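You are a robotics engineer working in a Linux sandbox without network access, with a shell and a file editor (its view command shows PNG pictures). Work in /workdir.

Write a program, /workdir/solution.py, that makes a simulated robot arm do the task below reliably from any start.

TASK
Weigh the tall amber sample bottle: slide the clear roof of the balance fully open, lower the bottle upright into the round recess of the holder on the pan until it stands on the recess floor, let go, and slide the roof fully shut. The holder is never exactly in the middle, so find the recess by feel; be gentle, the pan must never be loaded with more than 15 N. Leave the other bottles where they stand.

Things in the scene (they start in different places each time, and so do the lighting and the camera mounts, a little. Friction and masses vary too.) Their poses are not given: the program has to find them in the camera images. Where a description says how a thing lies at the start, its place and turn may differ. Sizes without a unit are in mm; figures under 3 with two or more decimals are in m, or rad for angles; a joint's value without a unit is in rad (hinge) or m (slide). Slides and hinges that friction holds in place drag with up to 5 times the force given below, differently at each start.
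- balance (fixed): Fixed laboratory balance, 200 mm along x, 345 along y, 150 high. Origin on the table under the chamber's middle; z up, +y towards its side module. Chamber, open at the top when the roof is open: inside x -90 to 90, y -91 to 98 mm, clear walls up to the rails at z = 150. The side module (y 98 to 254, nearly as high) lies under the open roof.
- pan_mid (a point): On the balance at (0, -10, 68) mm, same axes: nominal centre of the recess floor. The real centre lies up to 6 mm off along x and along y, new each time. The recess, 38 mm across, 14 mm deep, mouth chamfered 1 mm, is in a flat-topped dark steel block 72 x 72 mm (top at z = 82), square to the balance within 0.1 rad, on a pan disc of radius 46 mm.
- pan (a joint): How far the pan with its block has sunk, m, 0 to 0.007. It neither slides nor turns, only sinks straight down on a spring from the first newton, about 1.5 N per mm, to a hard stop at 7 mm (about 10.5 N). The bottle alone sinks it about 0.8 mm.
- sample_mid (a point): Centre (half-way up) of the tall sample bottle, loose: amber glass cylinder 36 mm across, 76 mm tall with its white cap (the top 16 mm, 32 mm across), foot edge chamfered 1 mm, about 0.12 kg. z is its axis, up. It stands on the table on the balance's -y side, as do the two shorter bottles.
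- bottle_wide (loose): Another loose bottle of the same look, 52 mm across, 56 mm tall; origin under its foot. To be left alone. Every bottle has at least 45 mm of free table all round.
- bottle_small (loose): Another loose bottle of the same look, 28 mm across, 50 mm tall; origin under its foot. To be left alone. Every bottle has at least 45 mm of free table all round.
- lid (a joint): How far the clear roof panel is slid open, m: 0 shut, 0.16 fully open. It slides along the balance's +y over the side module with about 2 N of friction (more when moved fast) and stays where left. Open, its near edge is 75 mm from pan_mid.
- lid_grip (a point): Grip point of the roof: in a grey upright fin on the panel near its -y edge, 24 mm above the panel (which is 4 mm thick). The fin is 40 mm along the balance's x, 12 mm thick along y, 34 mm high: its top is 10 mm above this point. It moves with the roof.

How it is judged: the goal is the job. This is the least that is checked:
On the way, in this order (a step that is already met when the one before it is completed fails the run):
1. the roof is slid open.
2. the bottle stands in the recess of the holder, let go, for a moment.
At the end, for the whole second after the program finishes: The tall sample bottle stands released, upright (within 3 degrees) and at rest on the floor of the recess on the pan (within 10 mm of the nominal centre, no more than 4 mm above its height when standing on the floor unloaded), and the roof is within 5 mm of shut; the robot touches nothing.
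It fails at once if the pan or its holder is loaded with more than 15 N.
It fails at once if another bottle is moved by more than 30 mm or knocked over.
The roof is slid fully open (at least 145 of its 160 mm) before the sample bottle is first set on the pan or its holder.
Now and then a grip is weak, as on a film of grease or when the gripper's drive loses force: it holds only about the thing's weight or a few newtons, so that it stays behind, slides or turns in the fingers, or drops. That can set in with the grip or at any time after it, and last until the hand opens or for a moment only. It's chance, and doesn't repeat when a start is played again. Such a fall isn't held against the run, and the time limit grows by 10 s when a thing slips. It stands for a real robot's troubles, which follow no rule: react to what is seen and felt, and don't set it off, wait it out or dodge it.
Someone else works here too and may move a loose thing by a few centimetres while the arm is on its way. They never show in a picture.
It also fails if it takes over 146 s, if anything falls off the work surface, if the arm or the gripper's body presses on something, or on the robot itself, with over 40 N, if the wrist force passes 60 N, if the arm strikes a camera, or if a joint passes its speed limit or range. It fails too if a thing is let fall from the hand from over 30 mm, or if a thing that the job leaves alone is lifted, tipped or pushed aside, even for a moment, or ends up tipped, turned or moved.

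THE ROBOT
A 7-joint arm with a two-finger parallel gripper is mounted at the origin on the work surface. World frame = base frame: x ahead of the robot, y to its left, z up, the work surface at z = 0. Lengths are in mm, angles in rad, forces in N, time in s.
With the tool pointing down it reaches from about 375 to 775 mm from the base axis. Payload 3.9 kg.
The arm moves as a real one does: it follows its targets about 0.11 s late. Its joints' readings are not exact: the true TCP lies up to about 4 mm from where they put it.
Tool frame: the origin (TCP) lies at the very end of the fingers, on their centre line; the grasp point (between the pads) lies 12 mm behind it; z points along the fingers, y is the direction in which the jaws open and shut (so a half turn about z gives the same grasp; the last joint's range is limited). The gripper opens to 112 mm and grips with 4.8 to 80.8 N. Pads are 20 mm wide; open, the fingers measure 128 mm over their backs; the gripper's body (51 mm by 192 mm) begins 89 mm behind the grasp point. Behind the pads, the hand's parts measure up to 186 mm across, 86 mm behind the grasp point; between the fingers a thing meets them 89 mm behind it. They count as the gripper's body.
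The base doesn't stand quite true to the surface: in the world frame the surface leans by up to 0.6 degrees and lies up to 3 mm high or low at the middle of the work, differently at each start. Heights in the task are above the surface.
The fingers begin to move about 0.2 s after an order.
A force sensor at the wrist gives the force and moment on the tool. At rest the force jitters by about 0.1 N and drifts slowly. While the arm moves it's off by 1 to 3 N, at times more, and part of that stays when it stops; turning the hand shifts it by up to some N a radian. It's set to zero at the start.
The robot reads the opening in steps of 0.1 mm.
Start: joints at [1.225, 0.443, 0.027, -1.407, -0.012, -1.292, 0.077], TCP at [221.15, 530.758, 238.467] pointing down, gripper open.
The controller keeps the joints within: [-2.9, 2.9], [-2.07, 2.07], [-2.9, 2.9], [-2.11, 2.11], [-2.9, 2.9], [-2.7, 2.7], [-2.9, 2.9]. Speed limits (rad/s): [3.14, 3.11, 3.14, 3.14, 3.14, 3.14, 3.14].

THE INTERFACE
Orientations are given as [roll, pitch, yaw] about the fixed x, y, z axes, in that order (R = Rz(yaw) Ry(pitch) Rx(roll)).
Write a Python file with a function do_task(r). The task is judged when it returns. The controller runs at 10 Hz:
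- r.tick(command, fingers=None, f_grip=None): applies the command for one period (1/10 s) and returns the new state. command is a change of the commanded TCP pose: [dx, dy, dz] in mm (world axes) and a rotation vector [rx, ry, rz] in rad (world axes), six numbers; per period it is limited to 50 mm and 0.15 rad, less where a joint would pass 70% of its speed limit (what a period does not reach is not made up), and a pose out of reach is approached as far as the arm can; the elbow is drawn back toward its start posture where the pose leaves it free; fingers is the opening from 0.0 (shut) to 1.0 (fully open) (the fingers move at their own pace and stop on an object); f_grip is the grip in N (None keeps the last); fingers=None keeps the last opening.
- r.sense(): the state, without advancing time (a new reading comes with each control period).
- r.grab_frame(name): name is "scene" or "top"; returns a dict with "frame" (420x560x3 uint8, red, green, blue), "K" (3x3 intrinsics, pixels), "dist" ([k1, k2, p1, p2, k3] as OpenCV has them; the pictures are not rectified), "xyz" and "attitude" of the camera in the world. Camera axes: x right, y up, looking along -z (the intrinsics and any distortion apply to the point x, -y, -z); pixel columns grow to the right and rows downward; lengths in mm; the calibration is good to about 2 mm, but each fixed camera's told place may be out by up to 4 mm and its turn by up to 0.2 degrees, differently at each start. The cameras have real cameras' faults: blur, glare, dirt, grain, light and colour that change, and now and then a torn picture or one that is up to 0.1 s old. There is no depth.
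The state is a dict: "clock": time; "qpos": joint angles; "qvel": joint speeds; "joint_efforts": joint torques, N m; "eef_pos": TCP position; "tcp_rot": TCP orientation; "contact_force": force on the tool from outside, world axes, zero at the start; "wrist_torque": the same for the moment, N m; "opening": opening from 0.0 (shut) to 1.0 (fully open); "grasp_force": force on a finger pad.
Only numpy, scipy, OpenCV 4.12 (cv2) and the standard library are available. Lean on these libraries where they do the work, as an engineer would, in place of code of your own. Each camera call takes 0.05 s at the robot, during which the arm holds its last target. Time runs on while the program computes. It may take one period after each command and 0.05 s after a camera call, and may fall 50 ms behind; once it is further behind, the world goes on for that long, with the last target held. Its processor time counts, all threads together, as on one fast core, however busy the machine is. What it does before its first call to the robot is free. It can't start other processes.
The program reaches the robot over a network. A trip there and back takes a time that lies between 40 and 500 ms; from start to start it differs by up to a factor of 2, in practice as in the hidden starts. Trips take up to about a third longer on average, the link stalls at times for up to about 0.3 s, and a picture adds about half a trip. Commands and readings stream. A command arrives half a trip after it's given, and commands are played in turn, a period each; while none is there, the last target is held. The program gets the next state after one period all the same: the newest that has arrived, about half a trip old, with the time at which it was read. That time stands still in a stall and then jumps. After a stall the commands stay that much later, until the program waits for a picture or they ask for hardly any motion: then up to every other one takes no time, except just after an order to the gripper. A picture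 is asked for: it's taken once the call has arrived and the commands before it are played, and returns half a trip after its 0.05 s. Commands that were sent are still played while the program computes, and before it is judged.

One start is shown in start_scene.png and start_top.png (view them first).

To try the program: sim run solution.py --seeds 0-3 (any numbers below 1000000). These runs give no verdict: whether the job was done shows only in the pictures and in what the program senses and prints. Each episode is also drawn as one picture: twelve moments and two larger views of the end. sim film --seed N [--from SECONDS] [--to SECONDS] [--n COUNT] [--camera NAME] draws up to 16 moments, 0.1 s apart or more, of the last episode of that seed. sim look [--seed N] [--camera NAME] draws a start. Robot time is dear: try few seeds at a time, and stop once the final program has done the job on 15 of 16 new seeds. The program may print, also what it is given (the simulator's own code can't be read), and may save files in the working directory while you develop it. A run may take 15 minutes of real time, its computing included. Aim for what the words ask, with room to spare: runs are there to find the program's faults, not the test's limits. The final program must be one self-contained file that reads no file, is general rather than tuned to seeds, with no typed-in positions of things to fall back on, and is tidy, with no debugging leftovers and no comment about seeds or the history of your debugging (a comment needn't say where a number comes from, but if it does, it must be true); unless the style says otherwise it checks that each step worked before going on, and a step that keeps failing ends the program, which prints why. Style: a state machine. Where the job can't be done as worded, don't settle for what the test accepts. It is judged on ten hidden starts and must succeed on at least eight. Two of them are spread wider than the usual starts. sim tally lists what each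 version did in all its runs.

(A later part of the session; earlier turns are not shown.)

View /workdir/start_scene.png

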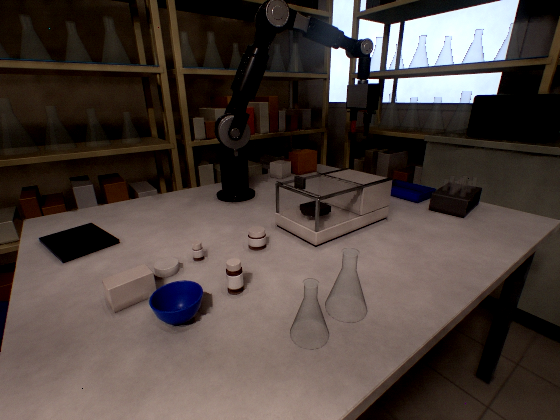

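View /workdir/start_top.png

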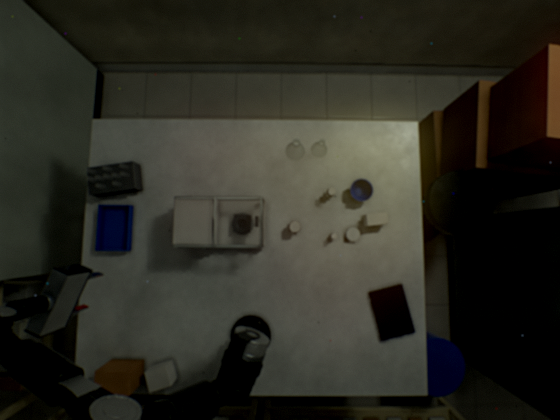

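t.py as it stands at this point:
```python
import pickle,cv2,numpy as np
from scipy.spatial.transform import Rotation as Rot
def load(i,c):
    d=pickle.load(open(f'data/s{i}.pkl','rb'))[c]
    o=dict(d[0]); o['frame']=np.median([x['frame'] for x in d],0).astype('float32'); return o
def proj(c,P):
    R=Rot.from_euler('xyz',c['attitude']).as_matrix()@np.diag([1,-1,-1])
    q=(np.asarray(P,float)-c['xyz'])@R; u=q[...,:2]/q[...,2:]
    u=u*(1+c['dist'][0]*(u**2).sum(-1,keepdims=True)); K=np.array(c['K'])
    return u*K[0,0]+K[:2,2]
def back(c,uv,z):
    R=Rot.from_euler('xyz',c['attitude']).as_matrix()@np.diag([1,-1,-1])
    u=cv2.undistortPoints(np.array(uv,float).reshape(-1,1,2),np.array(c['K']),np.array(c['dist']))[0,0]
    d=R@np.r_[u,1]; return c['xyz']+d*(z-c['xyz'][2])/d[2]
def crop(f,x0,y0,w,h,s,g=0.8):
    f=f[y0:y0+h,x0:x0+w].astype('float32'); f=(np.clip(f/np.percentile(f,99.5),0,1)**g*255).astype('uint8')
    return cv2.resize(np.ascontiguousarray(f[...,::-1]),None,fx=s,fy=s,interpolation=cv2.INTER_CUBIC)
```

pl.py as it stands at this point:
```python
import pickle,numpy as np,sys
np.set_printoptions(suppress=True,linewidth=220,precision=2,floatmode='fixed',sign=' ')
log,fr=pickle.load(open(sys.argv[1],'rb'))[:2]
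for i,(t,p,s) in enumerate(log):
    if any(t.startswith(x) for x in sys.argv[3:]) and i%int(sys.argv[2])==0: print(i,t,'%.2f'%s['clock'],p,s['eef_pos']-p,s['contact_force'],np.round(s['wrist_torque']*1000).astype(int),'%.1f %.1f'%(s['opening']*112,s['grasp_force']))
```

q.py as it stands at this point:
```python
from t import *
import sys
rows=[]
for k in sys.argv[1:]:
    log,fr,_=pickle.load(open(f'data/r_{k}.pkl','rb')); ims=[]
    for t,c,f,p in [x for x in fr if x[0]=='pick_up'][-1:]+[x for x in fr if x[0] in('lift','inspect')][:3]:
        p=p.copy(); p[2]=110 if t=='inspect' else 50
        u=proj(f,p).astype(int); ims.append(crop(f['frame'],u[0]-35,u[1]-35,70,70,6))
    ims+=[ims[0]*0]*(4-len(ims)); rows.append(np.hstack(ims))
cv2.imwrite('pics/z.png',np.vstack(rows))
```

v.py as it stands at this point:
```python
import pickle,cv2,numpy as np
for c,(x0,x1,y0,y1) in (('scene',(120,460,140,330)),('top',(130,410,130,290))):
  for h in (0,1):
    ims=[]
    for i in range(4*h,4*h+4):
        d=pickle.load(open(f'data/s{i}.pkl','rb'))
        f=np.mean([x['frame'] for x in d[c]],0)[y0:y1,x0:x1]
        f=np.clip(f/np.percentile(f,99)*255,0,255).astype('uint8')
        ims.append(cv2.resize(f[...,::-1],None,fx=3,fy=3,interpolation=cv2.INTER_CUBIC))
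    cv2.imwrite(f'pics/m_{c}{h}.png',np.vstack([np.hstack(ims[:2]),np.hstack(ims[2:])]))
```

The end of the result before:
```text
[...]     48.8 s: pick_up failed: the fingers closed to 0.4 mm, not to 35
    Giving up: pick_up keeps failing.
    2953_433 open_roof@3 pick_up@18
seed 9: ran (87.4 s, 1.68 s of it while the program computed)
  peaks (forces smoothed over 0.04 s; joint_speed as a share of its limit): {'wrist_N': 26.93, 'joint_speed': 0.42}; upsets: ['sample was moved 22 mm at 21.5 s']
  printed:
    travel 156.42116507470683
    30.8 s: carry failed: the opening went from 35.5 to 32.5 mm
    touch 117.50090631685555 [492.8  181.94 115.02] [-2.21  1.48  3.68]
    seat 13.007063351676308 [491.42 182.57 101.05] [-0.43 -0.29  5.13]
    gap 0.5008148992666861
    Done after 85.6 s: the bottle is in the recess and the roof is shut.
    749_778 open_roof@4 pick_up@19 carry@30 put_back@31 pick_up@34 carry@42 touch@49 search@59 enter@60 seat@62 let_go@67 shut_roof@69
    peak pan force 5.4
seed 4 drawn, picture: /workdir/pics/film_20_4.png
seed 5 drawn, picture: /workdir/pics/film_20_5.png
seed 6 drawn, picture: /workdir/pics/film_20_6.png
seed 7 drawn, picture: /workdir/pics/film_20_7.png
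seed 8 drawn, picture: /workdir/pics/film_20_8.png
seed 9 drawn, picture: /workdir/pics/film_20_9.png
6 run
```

```bash
cd /workdir; cat > q.py <<'E'
from t import *
import sys
rows=[]
for k in sys.argv[1:]:
    log,fr,_=pickle.load(open(f'data/r_{k}.pkl','rb')); ims=[]
    for t,c,f,p in ([fr[0]]+[x for x in fr if x[0]=='pick_up'])[:6]:
        print(k,t,p.round())
        ims.append(crop(f['frame'],160,180,150,130,4))
    ims+=[ims[0]*0]*(6-len(ims)); rows+=[np.hstack(ims[:3]),np.hstack(ims[3:])]
cv2.imwrite('pics/z.png',np.vstack(rows))
E
python3 q.py 2953_433 749_778; python3 pl.py data/r_749_778.pkl 2 pick_up carry put_back | sed -n 28,62p; python3 pl.py data/r_148_1299.pkl 2 search | head -75
```

View /workdir/pics/z.png

```text
2953_433 locate [221. 530. 238.]
2953_433 pick_up [ 552. -217.  105.]
2953_433 pick_up [ 554. -218.  105.]
2953_433 pick_up [ 554. -218.  105.]
2953_433 pick_up [ 554. -218.  105.]
749_778 locate [221. 531. 238.]
749_778 pick_up [ 413. -135.  105.]
749_778 pick_up [ 394. -146.  105.]
749_778 pick_up [ 394. -146.  105.]
749_778 pick_up [ 386. -142.  105.]
204 pick_up 26.20 [ 394.04 -146.04   88.25] [  0.14   0.17  17.32] [-0.25 -0.53  0.03] [  8   8  18] 78.1 0.0
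206 pick_up 26.41 [ 394.04 -146.05   77.32] [ 0.77 -0.12 27.70] [-0.26 -0.63 -0.28] [  1   6  12] 78.1 0.0
208 pick_up 26.61 [ 394.05 -146.05   65.68] [ 1.26 -0.02 35.03] [-0.14 -0.55 -0.00] [-4 19  3] 78.1 0.0
210 pick_up 26.81 [ 394.06 -146.05   54.75] [  0.39   0.19  35.56] [-0.48 -1.65 -0.18] [ 7 -2 10] 78.1 0.0
212 pick_up 27.01 [ 394.06 -146.05   45.84] [-0.24 -0.51 33.11] [-0.12 -0.77  0.29] [-3 -7 17] 78.1 0.0
214 pick_up 27.17 [ 394.06 -146.06   40.02] [-0.01 -0.05 29.49] [-0.20 -0.92 -0.50] [17 -2  7] 78.1 0.0
216 pick_up 27.39 [ 394.07 -146.06   38.00] [  0.05   0.11  18.87] [-0.08 -0.95  0.23] [ 0 -1 10] 78.1 0.0
218 pick_up 27.60 [ 394.07 -146.06   38.00] [ 0.13  0.19  9.31] [ 0.21 -0.74 -0.02] [ 12   2  15] 78.1 0.0
220 pick_up 27.80 [ 394.07 -146.06   38.00] [ 0.14  0.22  3.15] [-0.26 -0.65 -0.29] [  8 -13   2] 78.1 0.0
222 pick_up 28.01 [ 394.07 -146.06   38.00] [ 0.16  0.25  0.67] [-0.44 -0.72 -0.25] [10 -9  5] 78.1 0.0
224 pick_up 28.17 [ 394.07 -146.06   38.00] [ 0.28  0.25  0.62] [-0.33 -0.61 -0.03] [  7  13   8] 78.1 0.0
226 pick_up 28.41 [ 394.07 -146.06   38.00] [ 0.22  0.24  0.61] [-0.27 -0.66 -0.11] [-4 -7 12] 78.1 0.0
228 pick_up 28.59 [ 394.07 -146.06   38.00] [ 0.23  0.22  0.61] [-0.39 -0.68 -0.09] [ 15  11  18] 78.1 0.0
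230 pick_up 28.79 [ 394.07 -146.06   38.00] [ 0.26  0.23  0.60] [-0.37 -0.62 -0.17] [ 12   0   9] 78.1 0.0
232 pick_up 29.00 [ 394.07 -146.06   38.00] [ 0.25  0.24  0.61] [-0.31 -0.71 -0.04] [ 14   4  16] 61.5 0.0
234 pick_up 29.20 [ 394.07 -146.06   38.00] [ 0.30  0.19  0.60] [-0.08 -0.69  0.04] [-31 -68   9] 36.5 0.1
236 pick_up 29.41 [ 394.07 -146.06   38.00] [ 0.29  0.19  0.63] [-0.46 -0.47  0.73] [ 38  65   6] 35.1 40.0
238 pick_up 29.58 [ 394.07 -146.06   38.00] [ 0.28  0.19  0.61] [-0.54 -0.63 -0.09] [ 39  62   7] 35.5 3.1
240 carry 29.80 [ 394.07 -146.06   39.07] [ 0.26  0.22 -0.48] [-0.55 -0.55 -0.02] [ 45  64  16] 35.5 3.0
242 carry 29.99 [ 394.07 -146.06   46.64] [ 0.30  0.21 -8.03] [-0.53 -0.49 -0.02] [ 48  59   6] 35.5 3.0
244 carry 30.19 [ 394.07 -146.06   57.36] [  0.28   0.22 -18.76] [-0.57 -0.57 -0.05] [ 40  60   5] 35.5 3.0
246 carry 30.40 [ 394.07 -146.06   64.93] [  0.27   0.21 -26.33] [-0.53 -0.63 -0.12] [ 44  60   8] 35.5 3.0
248 carry 30.59 [ 394.07 -146.06   66.00] [ -3.55   2.05 -24.58] [-0.39 -1.22 -0.95] [  6  30   9] 35.5 3.0
250 carry 30.81 [ 394.07 -146.06   66.00] [ -0.88   0.62 -10.31] [-0.14 -0.50  4.95] [ 153  229   13] 32.5 4.4
252 put_back 31.01 [ 394.07 -146.06   66.00] [ 0.06  0.31 -1.21] [-0.39 -0.43 -0.19] [ 33  42   0] 31.7 3.0
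254 put_back 31.21 [ 394.07 -146.06   66.00] [ 0.24  0.42  0.57] [-0.34 -0.55 -0.45] [ 23   7   5] 31.7 3.0
256 put_back 31.41 [ 394.07 -146.06   66.00] [ 0.24  0.39  0.64] [-0.50 -0.35 -0.39] [ 54   6   9] 31.7 3.0
258 put_back 31.61 [ 394.07 -146.06   66.00] [ 0.25  0.32  0.66] [-0.37 -0.37 -0.47] [ 47  20  14] 31.7 3.0
260 put_back 31.80 [ 394.10 -146.07   66.00] [ 0.22  0.30  0.66] [-0.43 -0.44 -0.47] [ 36  14  24] 31.7 3.0
262 put_back 32.01 [ 394.10 -146.07   66.00] [ 0.21  0.29  0.66] [-0.52 -0.44 -0.35] [ 50  16   2] 31.7 3.0
264 put_back 32.20 [ 394.10 -146.07   66.00] [ 0.24  0.25  0.68] [-0.53 -0.41 -0.46] [48 16 -9] 31.7 3.0
266 put_back 32.41 [ 394.10 -146.07   66.00] [ 0.25  0.26  0.69] [-0.62 -0.56 -0.46] [35 32 -2] 31.7 3.0
268 put_back 32.61 [ 394.10 -146.07   66.00] [ 0.28  0.27  0.69] [-0.59 -0.48 -0.39] [ 26  33  25] 31.7 3.0
270 put_back 32.80 [ 394.10 -146.07   66.00] [ 0.26  0.27  0.69] [-0.59 -0.53 -0.46] [ 27  31   9] 31.7 3.0
272 put_back 33.01 [ 394.10 -146.07   66.00] [ 0.24  0.28  0.68] [-0.59 -0.45 -0.39] [ 28  22   8] 31.7 3.0
384 search 41.99 [ 650.49   50.59  119.15] [ 0.33  0.25 -0.01] [-1.13 -1.09  3.30] [-134  104    7] 34.9 40.0
386 search 42.17 [ 650.59   51.38  119.15] [ 0.17 -0.54 -0.08] [-1.02 -1.11  3.41] [-143   79   -4] 34.9 40.0
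388 search 42.39 [ 649.67   51.56  119.15] [ 1.12 -0.70 -0.06] [-0.73 -1.19  3.35] [-158   30   -3] 34.9 40.0
390 search 42.58 [ 648.93   50.99  119.15] [ 1.82  0.19 -0.12] [-0.84 -1.09  3.42] [-152   36   -6] 34.9 40.0
392 search 42.76 [ 648.66   50.11  119.15] [ 2.04  1.83 -0.08] [-0.79 -1.05  3.56] [-140   29   -3] 34.9 40.0
394 search 42.98 [ 648.85   49.21  119.15] [ 0.83  2.76 -0.67] [-0.18 -0.11  4.09] [  88 -191   -9] 34.9 40.0
396 search 43.18 [ 649.41   48.49  119.15] [-1.12  3.07 -1.59] [ 0.07 -0.40  5.17] [ 148 -166   -9] 34.9 40.0
398 search 43.38 [ 650.20   48.04  119.15] [-2.15  3.37 -1.77] [ 0.04 -0.23  5.38] [ 155 -165   -9] 34.9 40.0
400 search 43.59 [ 650.20   48.04  121.65] [-2.17  3.34 -4.26] [ 0.10 -0.27  5.40] [ 153 -170  -19] 34.9 40.0
402 search 43.79 [ 650.20   48.04  121.65] [-2.15  3.34 -4.27] [ 0.20 -0.21  5.47] [ 150 -180   -9] 34.9 40.0
404 search 43.98 [ 651.11   47.91  119.15] [-3.03  3.51 -1.74] [-0.12 -0.25  5.25] [173 -59  -4] 34.9 40.0
406 search 44.19 [ 652.00   48.08  119.15] [-3.92  3.33 -1.49] [-0.18 -0.26  4.97] [ 188 -112  -27] 34.9 40.0
408 search 44.38 [ 652.79   48.53  119.15] [-4.73  2.89 -1.47] [-0.09 -0.24  4.99] [ 183 -118  -17] 34.9 40.0
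410 search 44.58 [ 653.42   49.18  119.15] [-3.86  2.37 -0.43] [-1.60 -0.76  3.63] [  10  230   21] 34.9 40.0
412 search 44.78 [ 653.83   49.99  119.15] [-1.59  0.10  1.75] [-0.62 -0.74  0.53] [  8  74  11] 34.9 40.0
414 search 44.96 [ 654.02   50.88  119.15] [-0.96 -1.88  1.35] [-1.21 -0.15  1.09] [  8  84  12] 34.9 40.0
416 search 45.18 [ 653.97   51.78  119.15] [-0.29 -2.88  0.85] [-1.49 -0.48  1.91] [-23 141  -6] 34.9 40.0
418 search 45.38 [ 653.70   52.65  119.15] [ 0.57 -3.19  0.75] [-0.91 -0.88  2.29] [-107   81   -6] 34.9 40.0
420 search 45.58 [ 653.24   53.42  119.15] [ 1.15 -3.67  0.70] [-1.04 -0.88  2.17] [-118   72  -13] 34.9 40.0
422 search 45.79 [ 652.60   54.07  119.15] [ 1.83 -4.16  0.71] [-0.90 -1.39  1.89] [-162   12  -10] 34.9 40.0
424 search 45.98 [ 651.84   54.56  119.15] [ 2.40 -2.28  0.70] [-0.95 -0.83  2.28] [-110   26   -6] 34.9 40.0
426 search 46.18 [ 650.99   54.87  119.15] [ 3.09 -0.79  0.69] [-0.79 -0.83  2.38] [-121   33    0] 34.9 40.0
428 search 46.39 [ 650.10   55.00  119.15] [ 2.27 -0.04 -0.45] [ 0.00 -0.72  4.25] [ -51 -216   -3] 34.9 40.0
430 search 46.59 [ 649.20   54.94  119.15] [ 2.11  0.47 -1.78] [ 0.49 -1.20  5.76] [-123 -307    7] 34.9 40.0
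432 search 46.77 [ 648.32   54.70  119.15] [ 2.26  1.08 -1.50] [ 0.27 -1.08  5.62] [ -88 -284   -8] 34.9 40.0
434 search 46.98 [ 648.32   54.70  121.65] [ 1.39  1.39 -4.07] [ 0.29 -0.91  5.48] [ -49 -288  -11] 34.9 40.0
436 search 47.18 [ 648.32   54.70  121.65] [ 0.51  1.52 -4.07] [ 0.20 -0.73  5.30] [  24 -290  -13] 34.9 40.0
438 search 47.38 [ 647.52   54.30  119.15] [ 1.23  1.93 -0.18] [-1.21 -0.12  2.91] [  59  155   17] 34.9 40.0
440 search 47.58 [ 646.80   53.75  119.15] [ 1.98  2.49  1.39] [-0.55 -0.19  1.02] [ 28 -52  -6] 34.9 40.0
442 search 47.78 [ 646.20   53.07  119.15] [ 1.28  2.16  1.15] [-0.18 -0.47  1.62] [ 40 -43  -6] 34.9 40.0
444 search 47.98 [ 645.73   52.30  119.15] [ 0.97  2.43  0.63] [-0.78  0.34  2.34] [139  43 -15] 34.9 40.0
446 search 48.19 [ 645.41   51.46  119.15] [ 1.04  2.86  0.76] [-0.61 -0.11  2.06] [100   2  -9] 34.9 40.0
448 search 48.38 [ 645.24   50.57  119.15] [ 0.84  3.46  0.73] [-0.45 -0.30  2.25] [ 77 -40  -6] 34.9 40.0
450 search 48.58 [ 645.22   49.67  119.15] [ 0.42  4.19  0.67] [-0.39 -0.28  2.47] [ 41 -29  -5] 34.9 40.0
452 search 48.79 [ 645.36   48.78  119.15] [-0.09  4.61  0.62] [-0.73 -0.10  2.28] [119  73 -13] 34.9 40.0
454 search 48.97 [ 645.64   47.92  119.15] [-0.43  3.61  0.60] [-0.99 -0.44  2.38] [ 98  95   4] 34.9 40.0
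456 search 49.19 [ 646.06   47.12  119.15] [-0.80  2.70  0.58] [-0.84  0.04  2.27] [ 92 113  -7] 34.9 40.0
458 search 49.39 [ 646.61   46.40  119.15] [-1.26  1.82  0.61] [-0.94 -0.37  2.23] [  87  102    9] 34.9 40.0
460 search 49.58 [ 647.26   45.78  119.15] [-1.82  1.67  0.66] [-0.90 -0.17  2.14] [ 84 109  -7] 34.9 40.0
462 search 49.79 [ 648.00   45.26  119.15] [-2.49  1.24  0.64] [-1.17 -0.20  2.49] [ 70 118  -5] 34.9 40.0
464 search 49.96 [ 648.81   44.86  119.15] [-1.94  1.07  1.55] [-1.21 -0.57  0.88] [-31 149 -11] 34.9 40.0
466 search 50.18 [ 649.67   44.60  119.15] [-0.70  0.73  2.93] [-1.46 -0.66 -0.54] [-53 101  -4] 34.9 40.0
468 search 50.39 [ 650.56   44.46  119.15] [-1.39  0.19  1.75] [-1.15 -0.44  0.80] [-7 84 12] 34.9 40.0
470 search 50.58 [ 651.47   44.45  119.15] [-1.83 -0.30  1.15] [-0.93 -0.25  1.45] [  4  98   0] 34.9 40.0
472 search 50.79 [ 652.36   44.58  119.15] [-1.95  0.30  0.80] [-0.90 -0.69  2.01] [-124   83   -9] 34.9 40.0
474 search 50.98 [ 653.22   44.84  119.15] [-2.04  0.16  0.70] [-1.28 -0.52  1.99] [-56 125   6] 34.9 40.0
476 search 51.18 [ 654.05   45.21  119.15] [-1.88 -0.23  0.72] [-1.26 -0.68  1.95] [-47 127   5] 34.9 40.0
478 search 51.39 [ 654.81   45.69  119.15] [-1.71 -0.63  0.67] [-1.28 -0.55  2.00] [-50  98  12] 34.9 40.0
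480 search 51.58 [ 655.49   46.28  119.15] [-1.64 -0.99  0.65] [-1.41 -0.49  2.23] [-51 100 -12] 34.9 40.0
482 search 51.79 [ 656.09   46.95  119.15] [-1.36 -1.36  0.68] [-1.40 -0.54  2.08] [-43 138  -7] 34.9 40.0
484 search 51.98 [ 656.59   47.70  119.15] [-1.18 -1.86  0.62] [-1.44 -0.49  2.18] [-50 127 -16] 34.9 40.0
486 search 52.18 [ 656.99   48.51  119.15] [-0.90 -2.42  0.63] [-1.42 -0.61  2.15] [-41 123 -16] 34.9 40.0
488 search 52.38 [ 657.28   49.37  119.15] [-0.63 -3.05  0.64] [-1.31 -0.71  2.23] [-53 141  -7] 34.9 40.0
490 search 52.59 [ 657.45   50.25  119.15] [-0.29 -3.71  0.64] [-1.58 -0.83  2.18] [-38 142  12] 34.9 40.0
492 search 52.79 [ 657.51   51.15  119.15] [ 0.10 -3.49  0.66] [-1.23 -1.02  2.25] [-154   42    4] 34.9 40.0
494 search 52.98 [ 657.45   52.05  119.15] [ 0.23 -2.65  0.68] [-1.11 -1.24  1.75] [-150   32    6] 34.9 40.0
496 search 53.19 [ 657.28   52.94  119.15] [ 0.48 -1.71  0.65] [-0.91 -1.03  2.25] [-135   27   -2] 34.9 40.0
498 search 53.38 [ 657.00   53.79  119.15] [ 0.77 -1.72  0.70] [-0.73 -1.21  2.46] [-125   20   -7] 34.9 40.0
500 search 53.59 [ 656.61   54.61  119.15] [ 1.03 -1.58  0.64] [-0.93 -0.86  2.64] [-142   18   -9] 34.9 40.0
502 search 53.79 [ 656.13   55.37  119.15] [ 1.45 -1.46  0.65] [-0.70 -1.12  2.59] [-148   19   -8] 34.9 40.0
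504 search 53.97 [ 655.55   56.06  119.15] [ 1.99 -1.39  0.67] [-0.81 -1.12  2.58] [-142   27   -8] 34.9 40.0
506 search 54.18 [ 654.90   56.69  119.15] [ 2.56 -1.07  0.66] [-0.92 -0.97  2.59] [-144   26   -2] 34.9 40.0
508 search 54.38 [ 654.18   57.22  119.15] [ 1.79 -0.89 -0.35] [ 0.08 -0.84  4.18] [ -76 -183    5] 34.9 40.0
510 search 54.58 [ 653.40   57.67  119.15] [ 1.57 -0.70 -1.38] [-0.20 -1.19  5.37] [-155 -198  -19] 34.9 40.0
512 search 54.78 [ 652.57   58.03  119.15] [ 1.72 -0.36 -1.57] [-0.22 -1.39  5.92] [-180 -210   -6] 34.9 40.0
514 search 54.84 [ 652.57   58.03  121.65] [ 1.53 -0.19 -3.95] [-0.21 -1.14  5.79] [-161 -211  -14] 34.9 40.0
516 search 55.18 [ 652.57   58.03  121.65] [ 0.29  0.86 -3.94] [ 0.04 -1.27  5.61] [-156 -255   -7] 34.9 40.0
518 search 55.39 [ 651.70   58.28  119.15] [ 1.14  0.90  0.02] [-1.24 -0.78  3.01] [-38 157  10] 34.9 40.0
520 search 55.58 [ 650.81   58.43  119.15] [ 2.02  0.75  1.37] [-0.52 -0.76  1.47] [ -4 -45 -17] 34.9 40.0
522 search 55.77 [ 649.91   58.48  119.15] [ 2.19  0.50  1.34] [-0.73 -0.56  1.32] [  0 -41  11] 34.9 40.0
524 search 55.99 [ 649.01   58.43  119.15] [ 2.09  0.23  0.77] [-0.32 -0.63  2.38] [ -40 -117   -9] 34.9 40.0
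526 search 56.19 [ 648.13   58.28  119.15] [ 2.28  0.49  0.80] [-0.47 -0.73  2.10] [-33 -97  -2] 34.9 40.0
528 search 56.38 [ 647.26   58.02  119.15] [ 2.42  0.74  0.72] [-0.39 -0.69  2.30] [ -14 -111  -11] 34.9 40.0
530 search 56.59 [ 646.43   57.68  119.15] [ 2.31  1.07  0.71] [-0.28 -0.65  2.60] [ 12 -94  14] 34.9 40.0
532 search 56.79 [ 645.64   57.24  119.15] [ 2.22  1.29  0.67] [-0.23 -0.65  2.65] [  23 -111   13] 34.9 40.0
Traceback (most recent call last):
  File "/workdir/pl.py", line 5, in <module>
    if any(t.startswith(x) for x in sys.argv[3:]) and i%int(sys.argv[2])==0: print(i,t,'%.2f'%s['clock'],p,s['eef_pos']-p,s['contact_force'],np.round(s['wrist_torque']*1000).astype(int),'%.1f %.1f'%(s['opening']*112,s['grasp_force']))
                                                                             ~~~~~^^^^^^^^^^^^^^^^^^^^^^^^^^^^^^^^^^^^^^^^^^^^^^^^^^^^^^^^^^^^^^^^^^^^^^^^^^^^^^^^^^^^^^^^^^^^^^^^^^^^^^^^^^^^^^^^^^^^^^^^^^^^^^^^^^^^^^^^^^^^^^^^^^^^^^^^
BrokenPipeError: [Errno 32] Broken pipe
```

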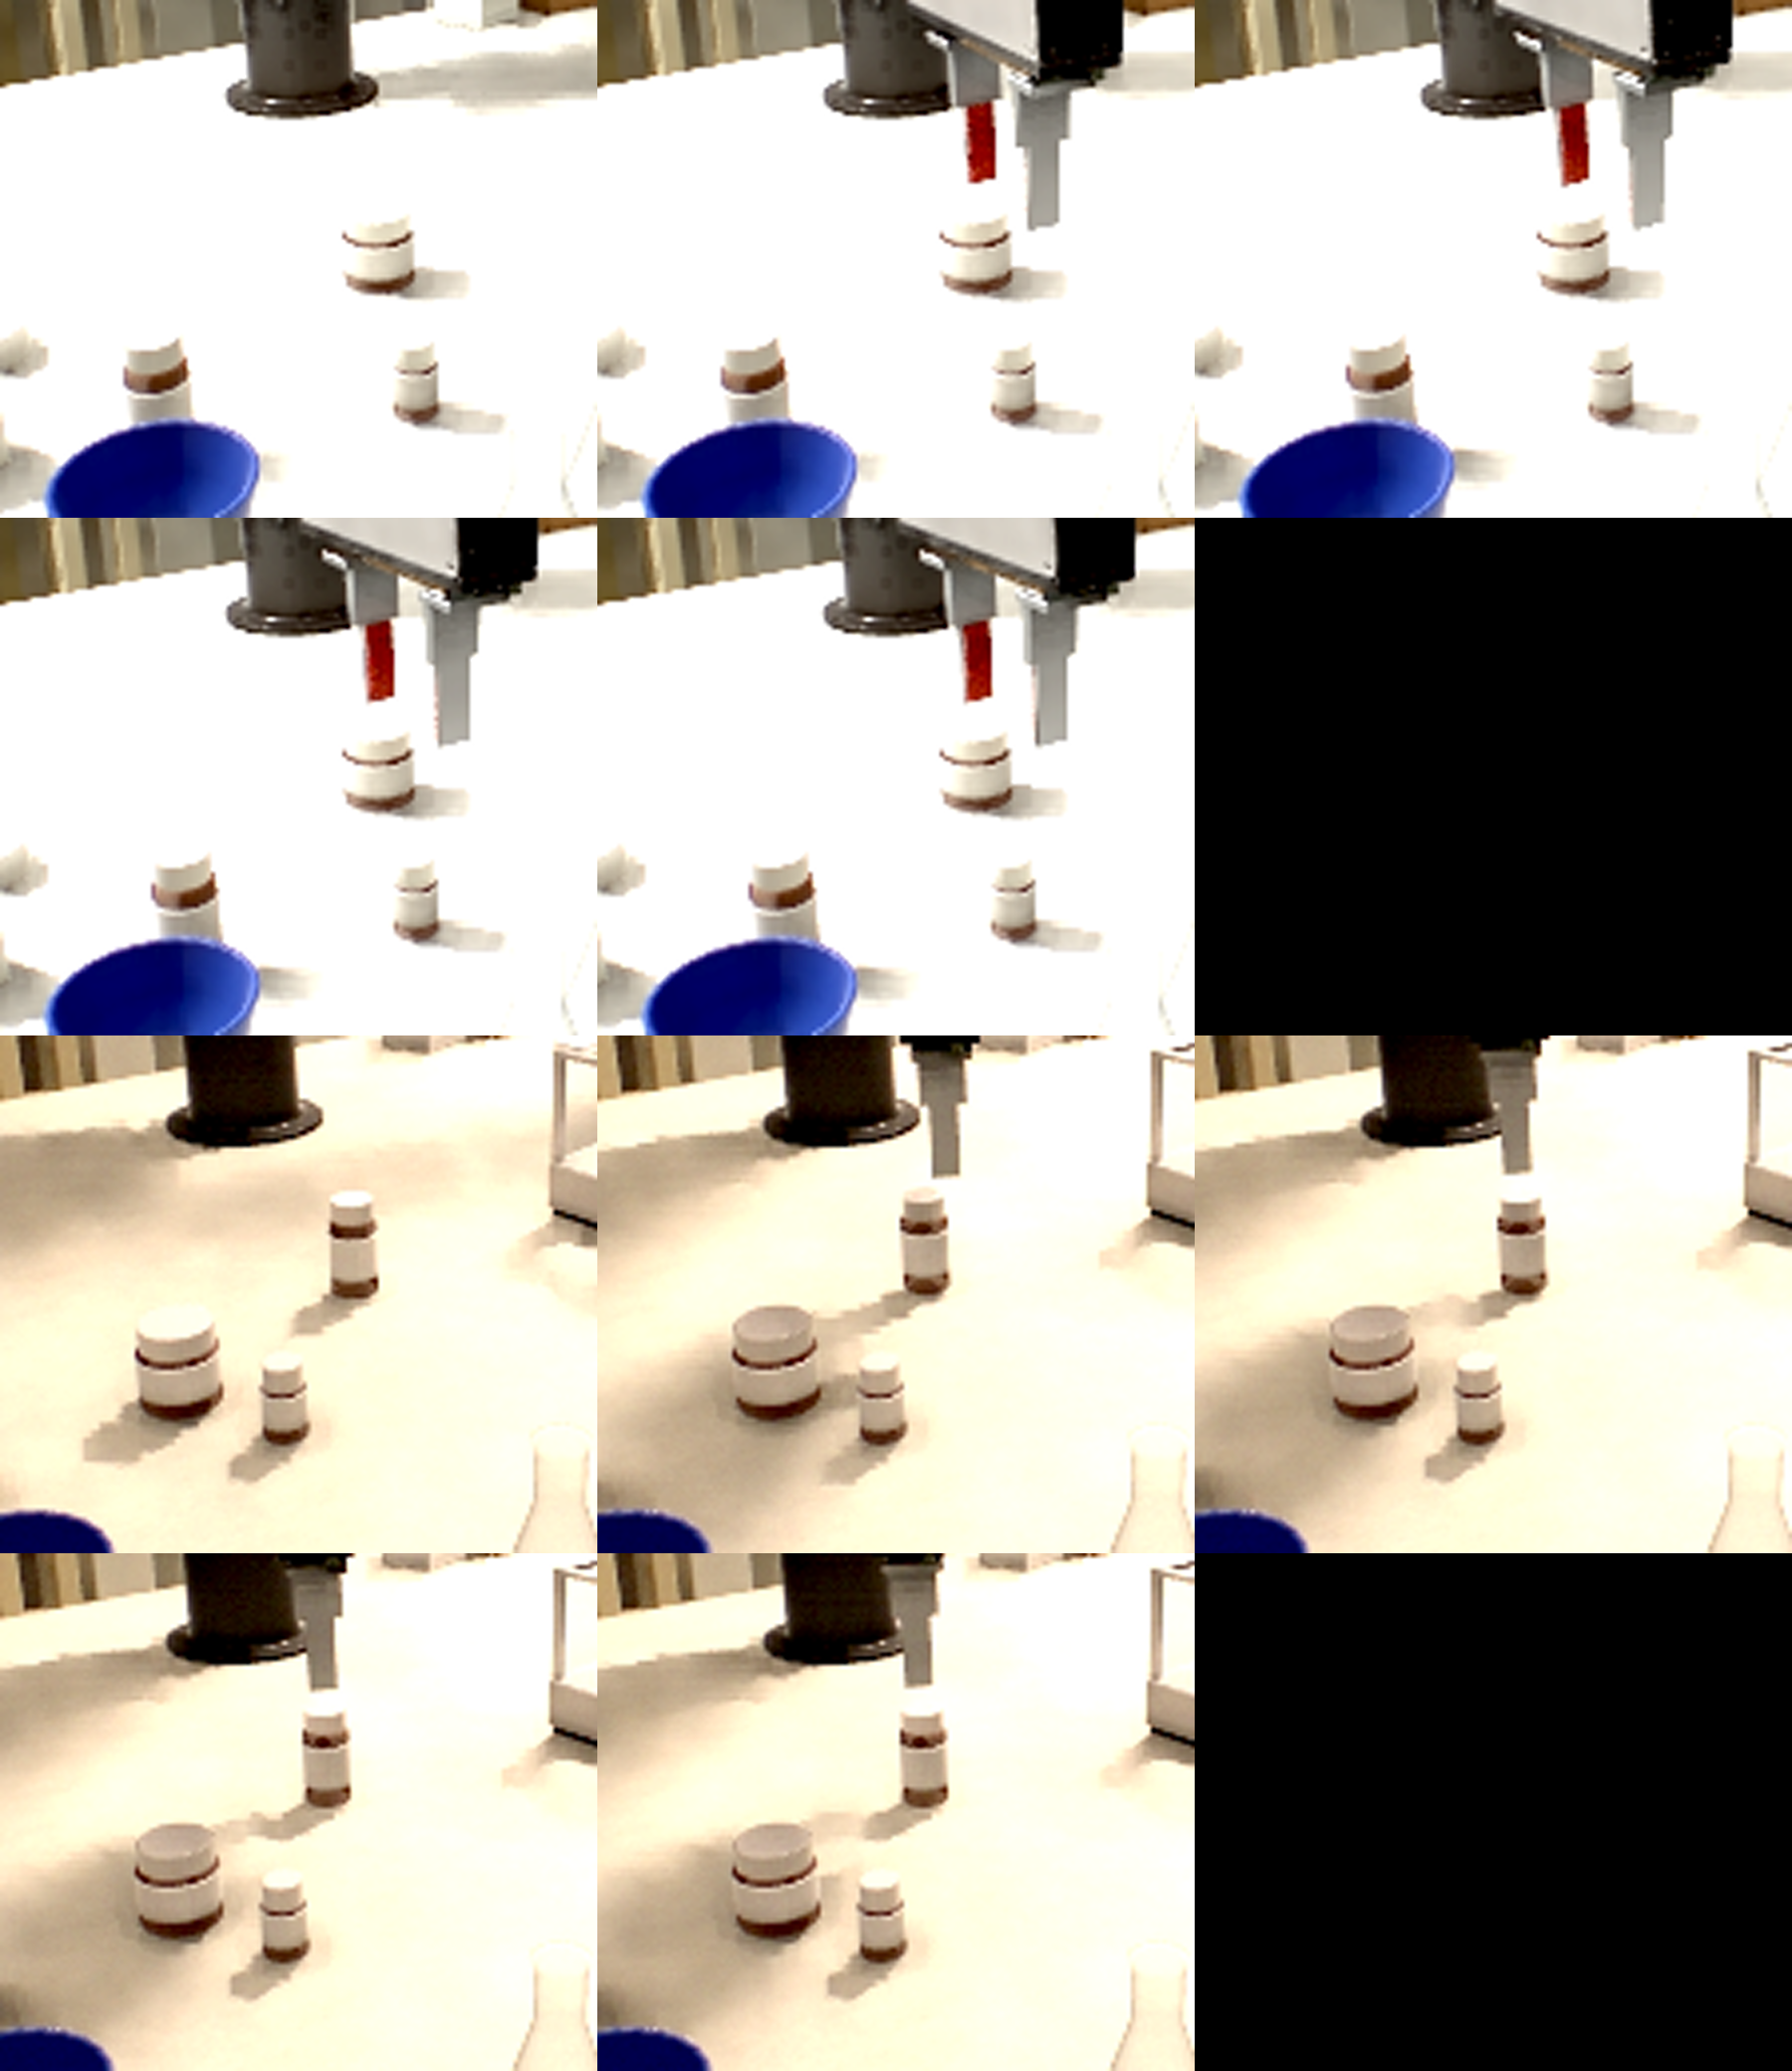

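```bash
cd /workdir; cat > tr.py <<'E'
import pickle,cv2,sys,numpy as np
ims=[]
for k in sys.argv[1:]:
    log,fr,d=pickle.load(open(f'data/r_{k}.pkl','rb')); im=np.full((600,600,3),255,'uint8')
    T=[l for l in log if l[0]=='touch']; F0=np.mean([l[2]['contact_force'] for l in T[:4]],0);M0=np.mean([l[2]['wrist_torque'] for l in T[:4]],0); c=T[0][1]
    S=[l for l in log if l[0] in('search','enter')]
    px=lambda p:(int(300+20*(p[0]-c[0])),int(300-20*(p[1]-c[1])))
    if S:
      h=np.array([s['eef_pos'][2]+(s['contact_force']-F0)[2]/1.5 for t,p,s in S]); h-=np.median(h[:40])
      for (t,p,s),hh in zip(S,h):
        f=(s['contact_force']-F0)[2]; cv2.circle(im,px(p),1,(180,180,180),-1)
        cv2.circle(im,px(s['eef_pos']),4,(0,0,255) if hh<-.9 else (0,160,255) if hh<-.45 else (255,200,0) if f<1.2 else (200,0,200) if f>5.8 else (0,120,0),-1)
    e=[l for l in log if l[0]=='seat']
    if e: cv2.circle(im,px(e[-1][2]['eef_pos']),40,(0,0,0),1); print(k,(e[-1][2]['eef_pos']-c)[:2].round(1),[x[3].round(1) for x in fr if x[0]=='pick_up'])
    cv2.putText(im,k,(5,20),0,.6,(0,0,0)); ims.append(im)
ims+=[ims[0]*0]*(-len(ims)%3)
cv2.imwrite('pics/z.png',np.vstack([np.hstack(ims[i:i+3]) for i in range(0,len(ims),3)]))
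E
python3 tr.py 148_1299 1478_758 22_662 8897_628 749_778 118_655
python3 -c "
from t import *
log,fr,_=pickle.load(open('data/r_2953_433.pkl','rb')); cv2.imwrite('pics/z1.png',crop(fr[2][2]['frame'],130,130,280,160,4))"
```

View /workdir/pics/z.png

View /workdir/pics/z1.png

```text
148_1299 [-1.5 -1.7] [array([ 502.3, -194.9,  105. ]), array([ 502.2, -194.9,  105. ])]
1478_758 [-5.2  6.7] [array([ 401.7, -254.7,  105. ])]
22_662 [-2.2  2.6] [array([ 530.9, -219.6,  105. ])]
8897_628 [-3.9  3.3] [array([ 371.3, -233.6,  105. ])]
749_778 [-1.3  1. ] [array([ 413.1, -135.3,  105. ]), array([ 394., -146.,  105.]), array([ 394.1, -146.1,  105. ]), array([ 385.7, -141.7,  105. ])]
118_655 [ 0.3 -3.5] [array([ 411.2, -259.9,  105. ])]
```

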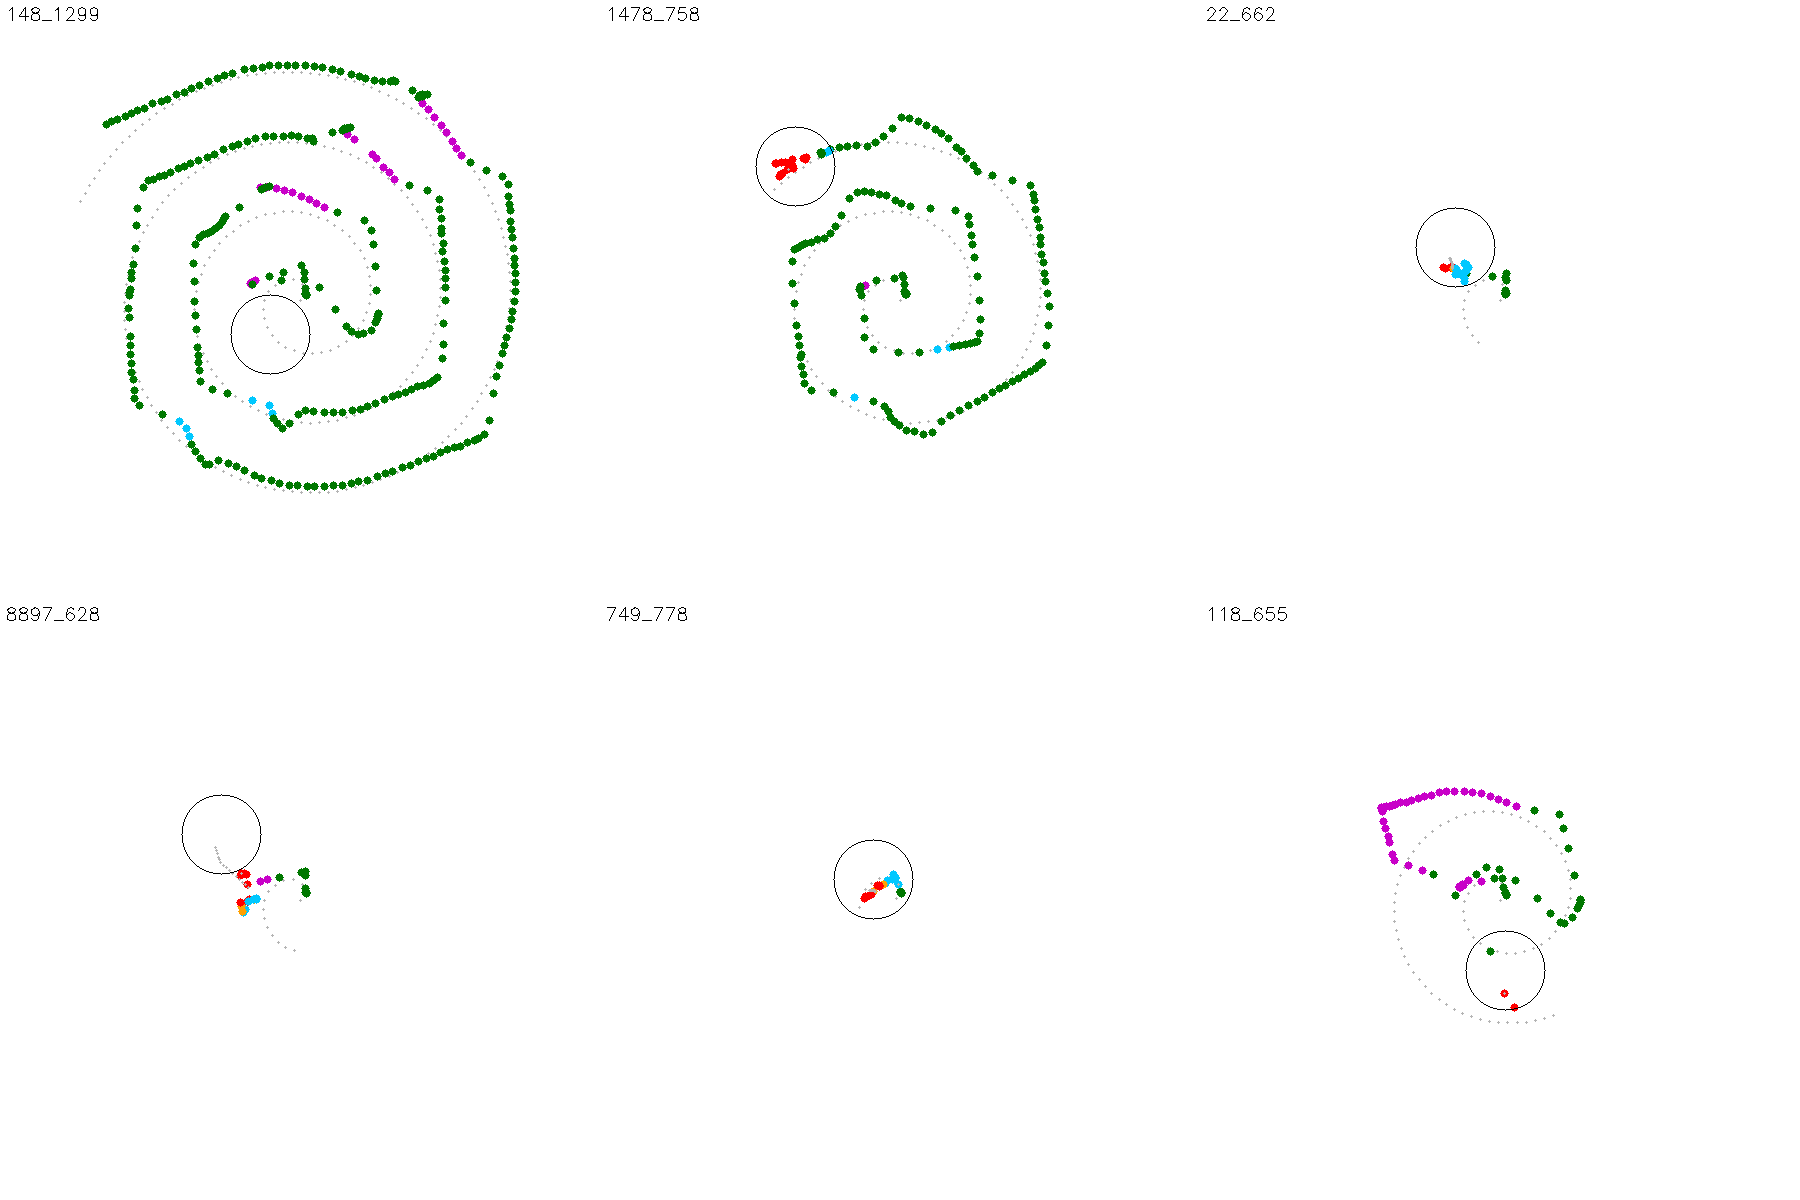

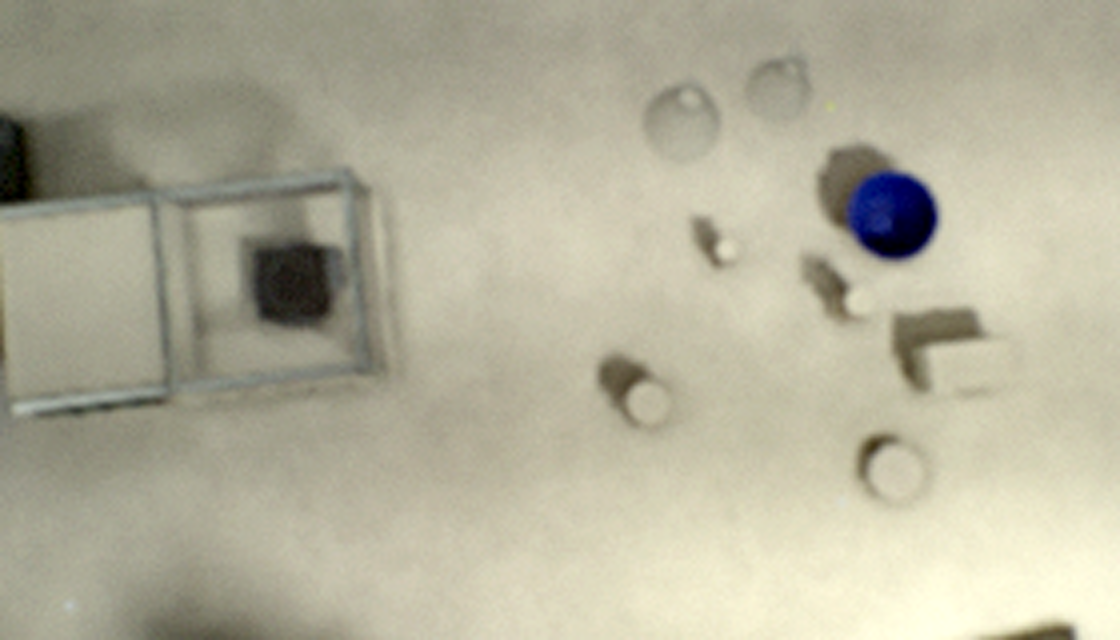

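```bash
cd /workdir; cat > am.py <<'E'
import pickle,glob
exec(open('p_head.py').read()+open('p_vis.py').read())
F=[pickle.load(open(f'data/s{i}.pkl','rb'))['scene'][0] for i in (0,1,5,6,7)]+[pickle.load(open('data/r_2953_433.pkl','rb'))[1][4][2]]
rows=[]
for f in F:
    V=View([f]); rgb=cv2.GaussianBlur(V.rgb,(0,0),.6); off=.15*np.percentile(rgb,85)
    L=np.log(rgb+off); red=L[...,0]-(L[...,1]+L[...,2])/2
    rb=cv2.morphologyEx(red,cv2.MORPH_TOPHAT,np.ones((11,1),np.uint8)); db=V.dark_bands(11)
    blue=(L[...,2]-L[...,0]); blue=blue-np.median(blue[200:330,150:400])
    g=lambda a:np.repeat(np.clip(a*255,0,255).astype('uint8')[...,None],3,2)
    rows.append(cv2.resize(np.hstack([x[200:310,160:310] for x in (f['frame'][...,::-1],g(np.sqrt(db)),g(rb*3),g(np.sqrt(np.sqrt(db*rb*2))),g(blue>.35))]),None,fx=2.6,fy=2.6))
cv2.imwrite('pics/z.png',np.vstack(rows))
E
python3 am.py
```

View /workdir/pics/z.png

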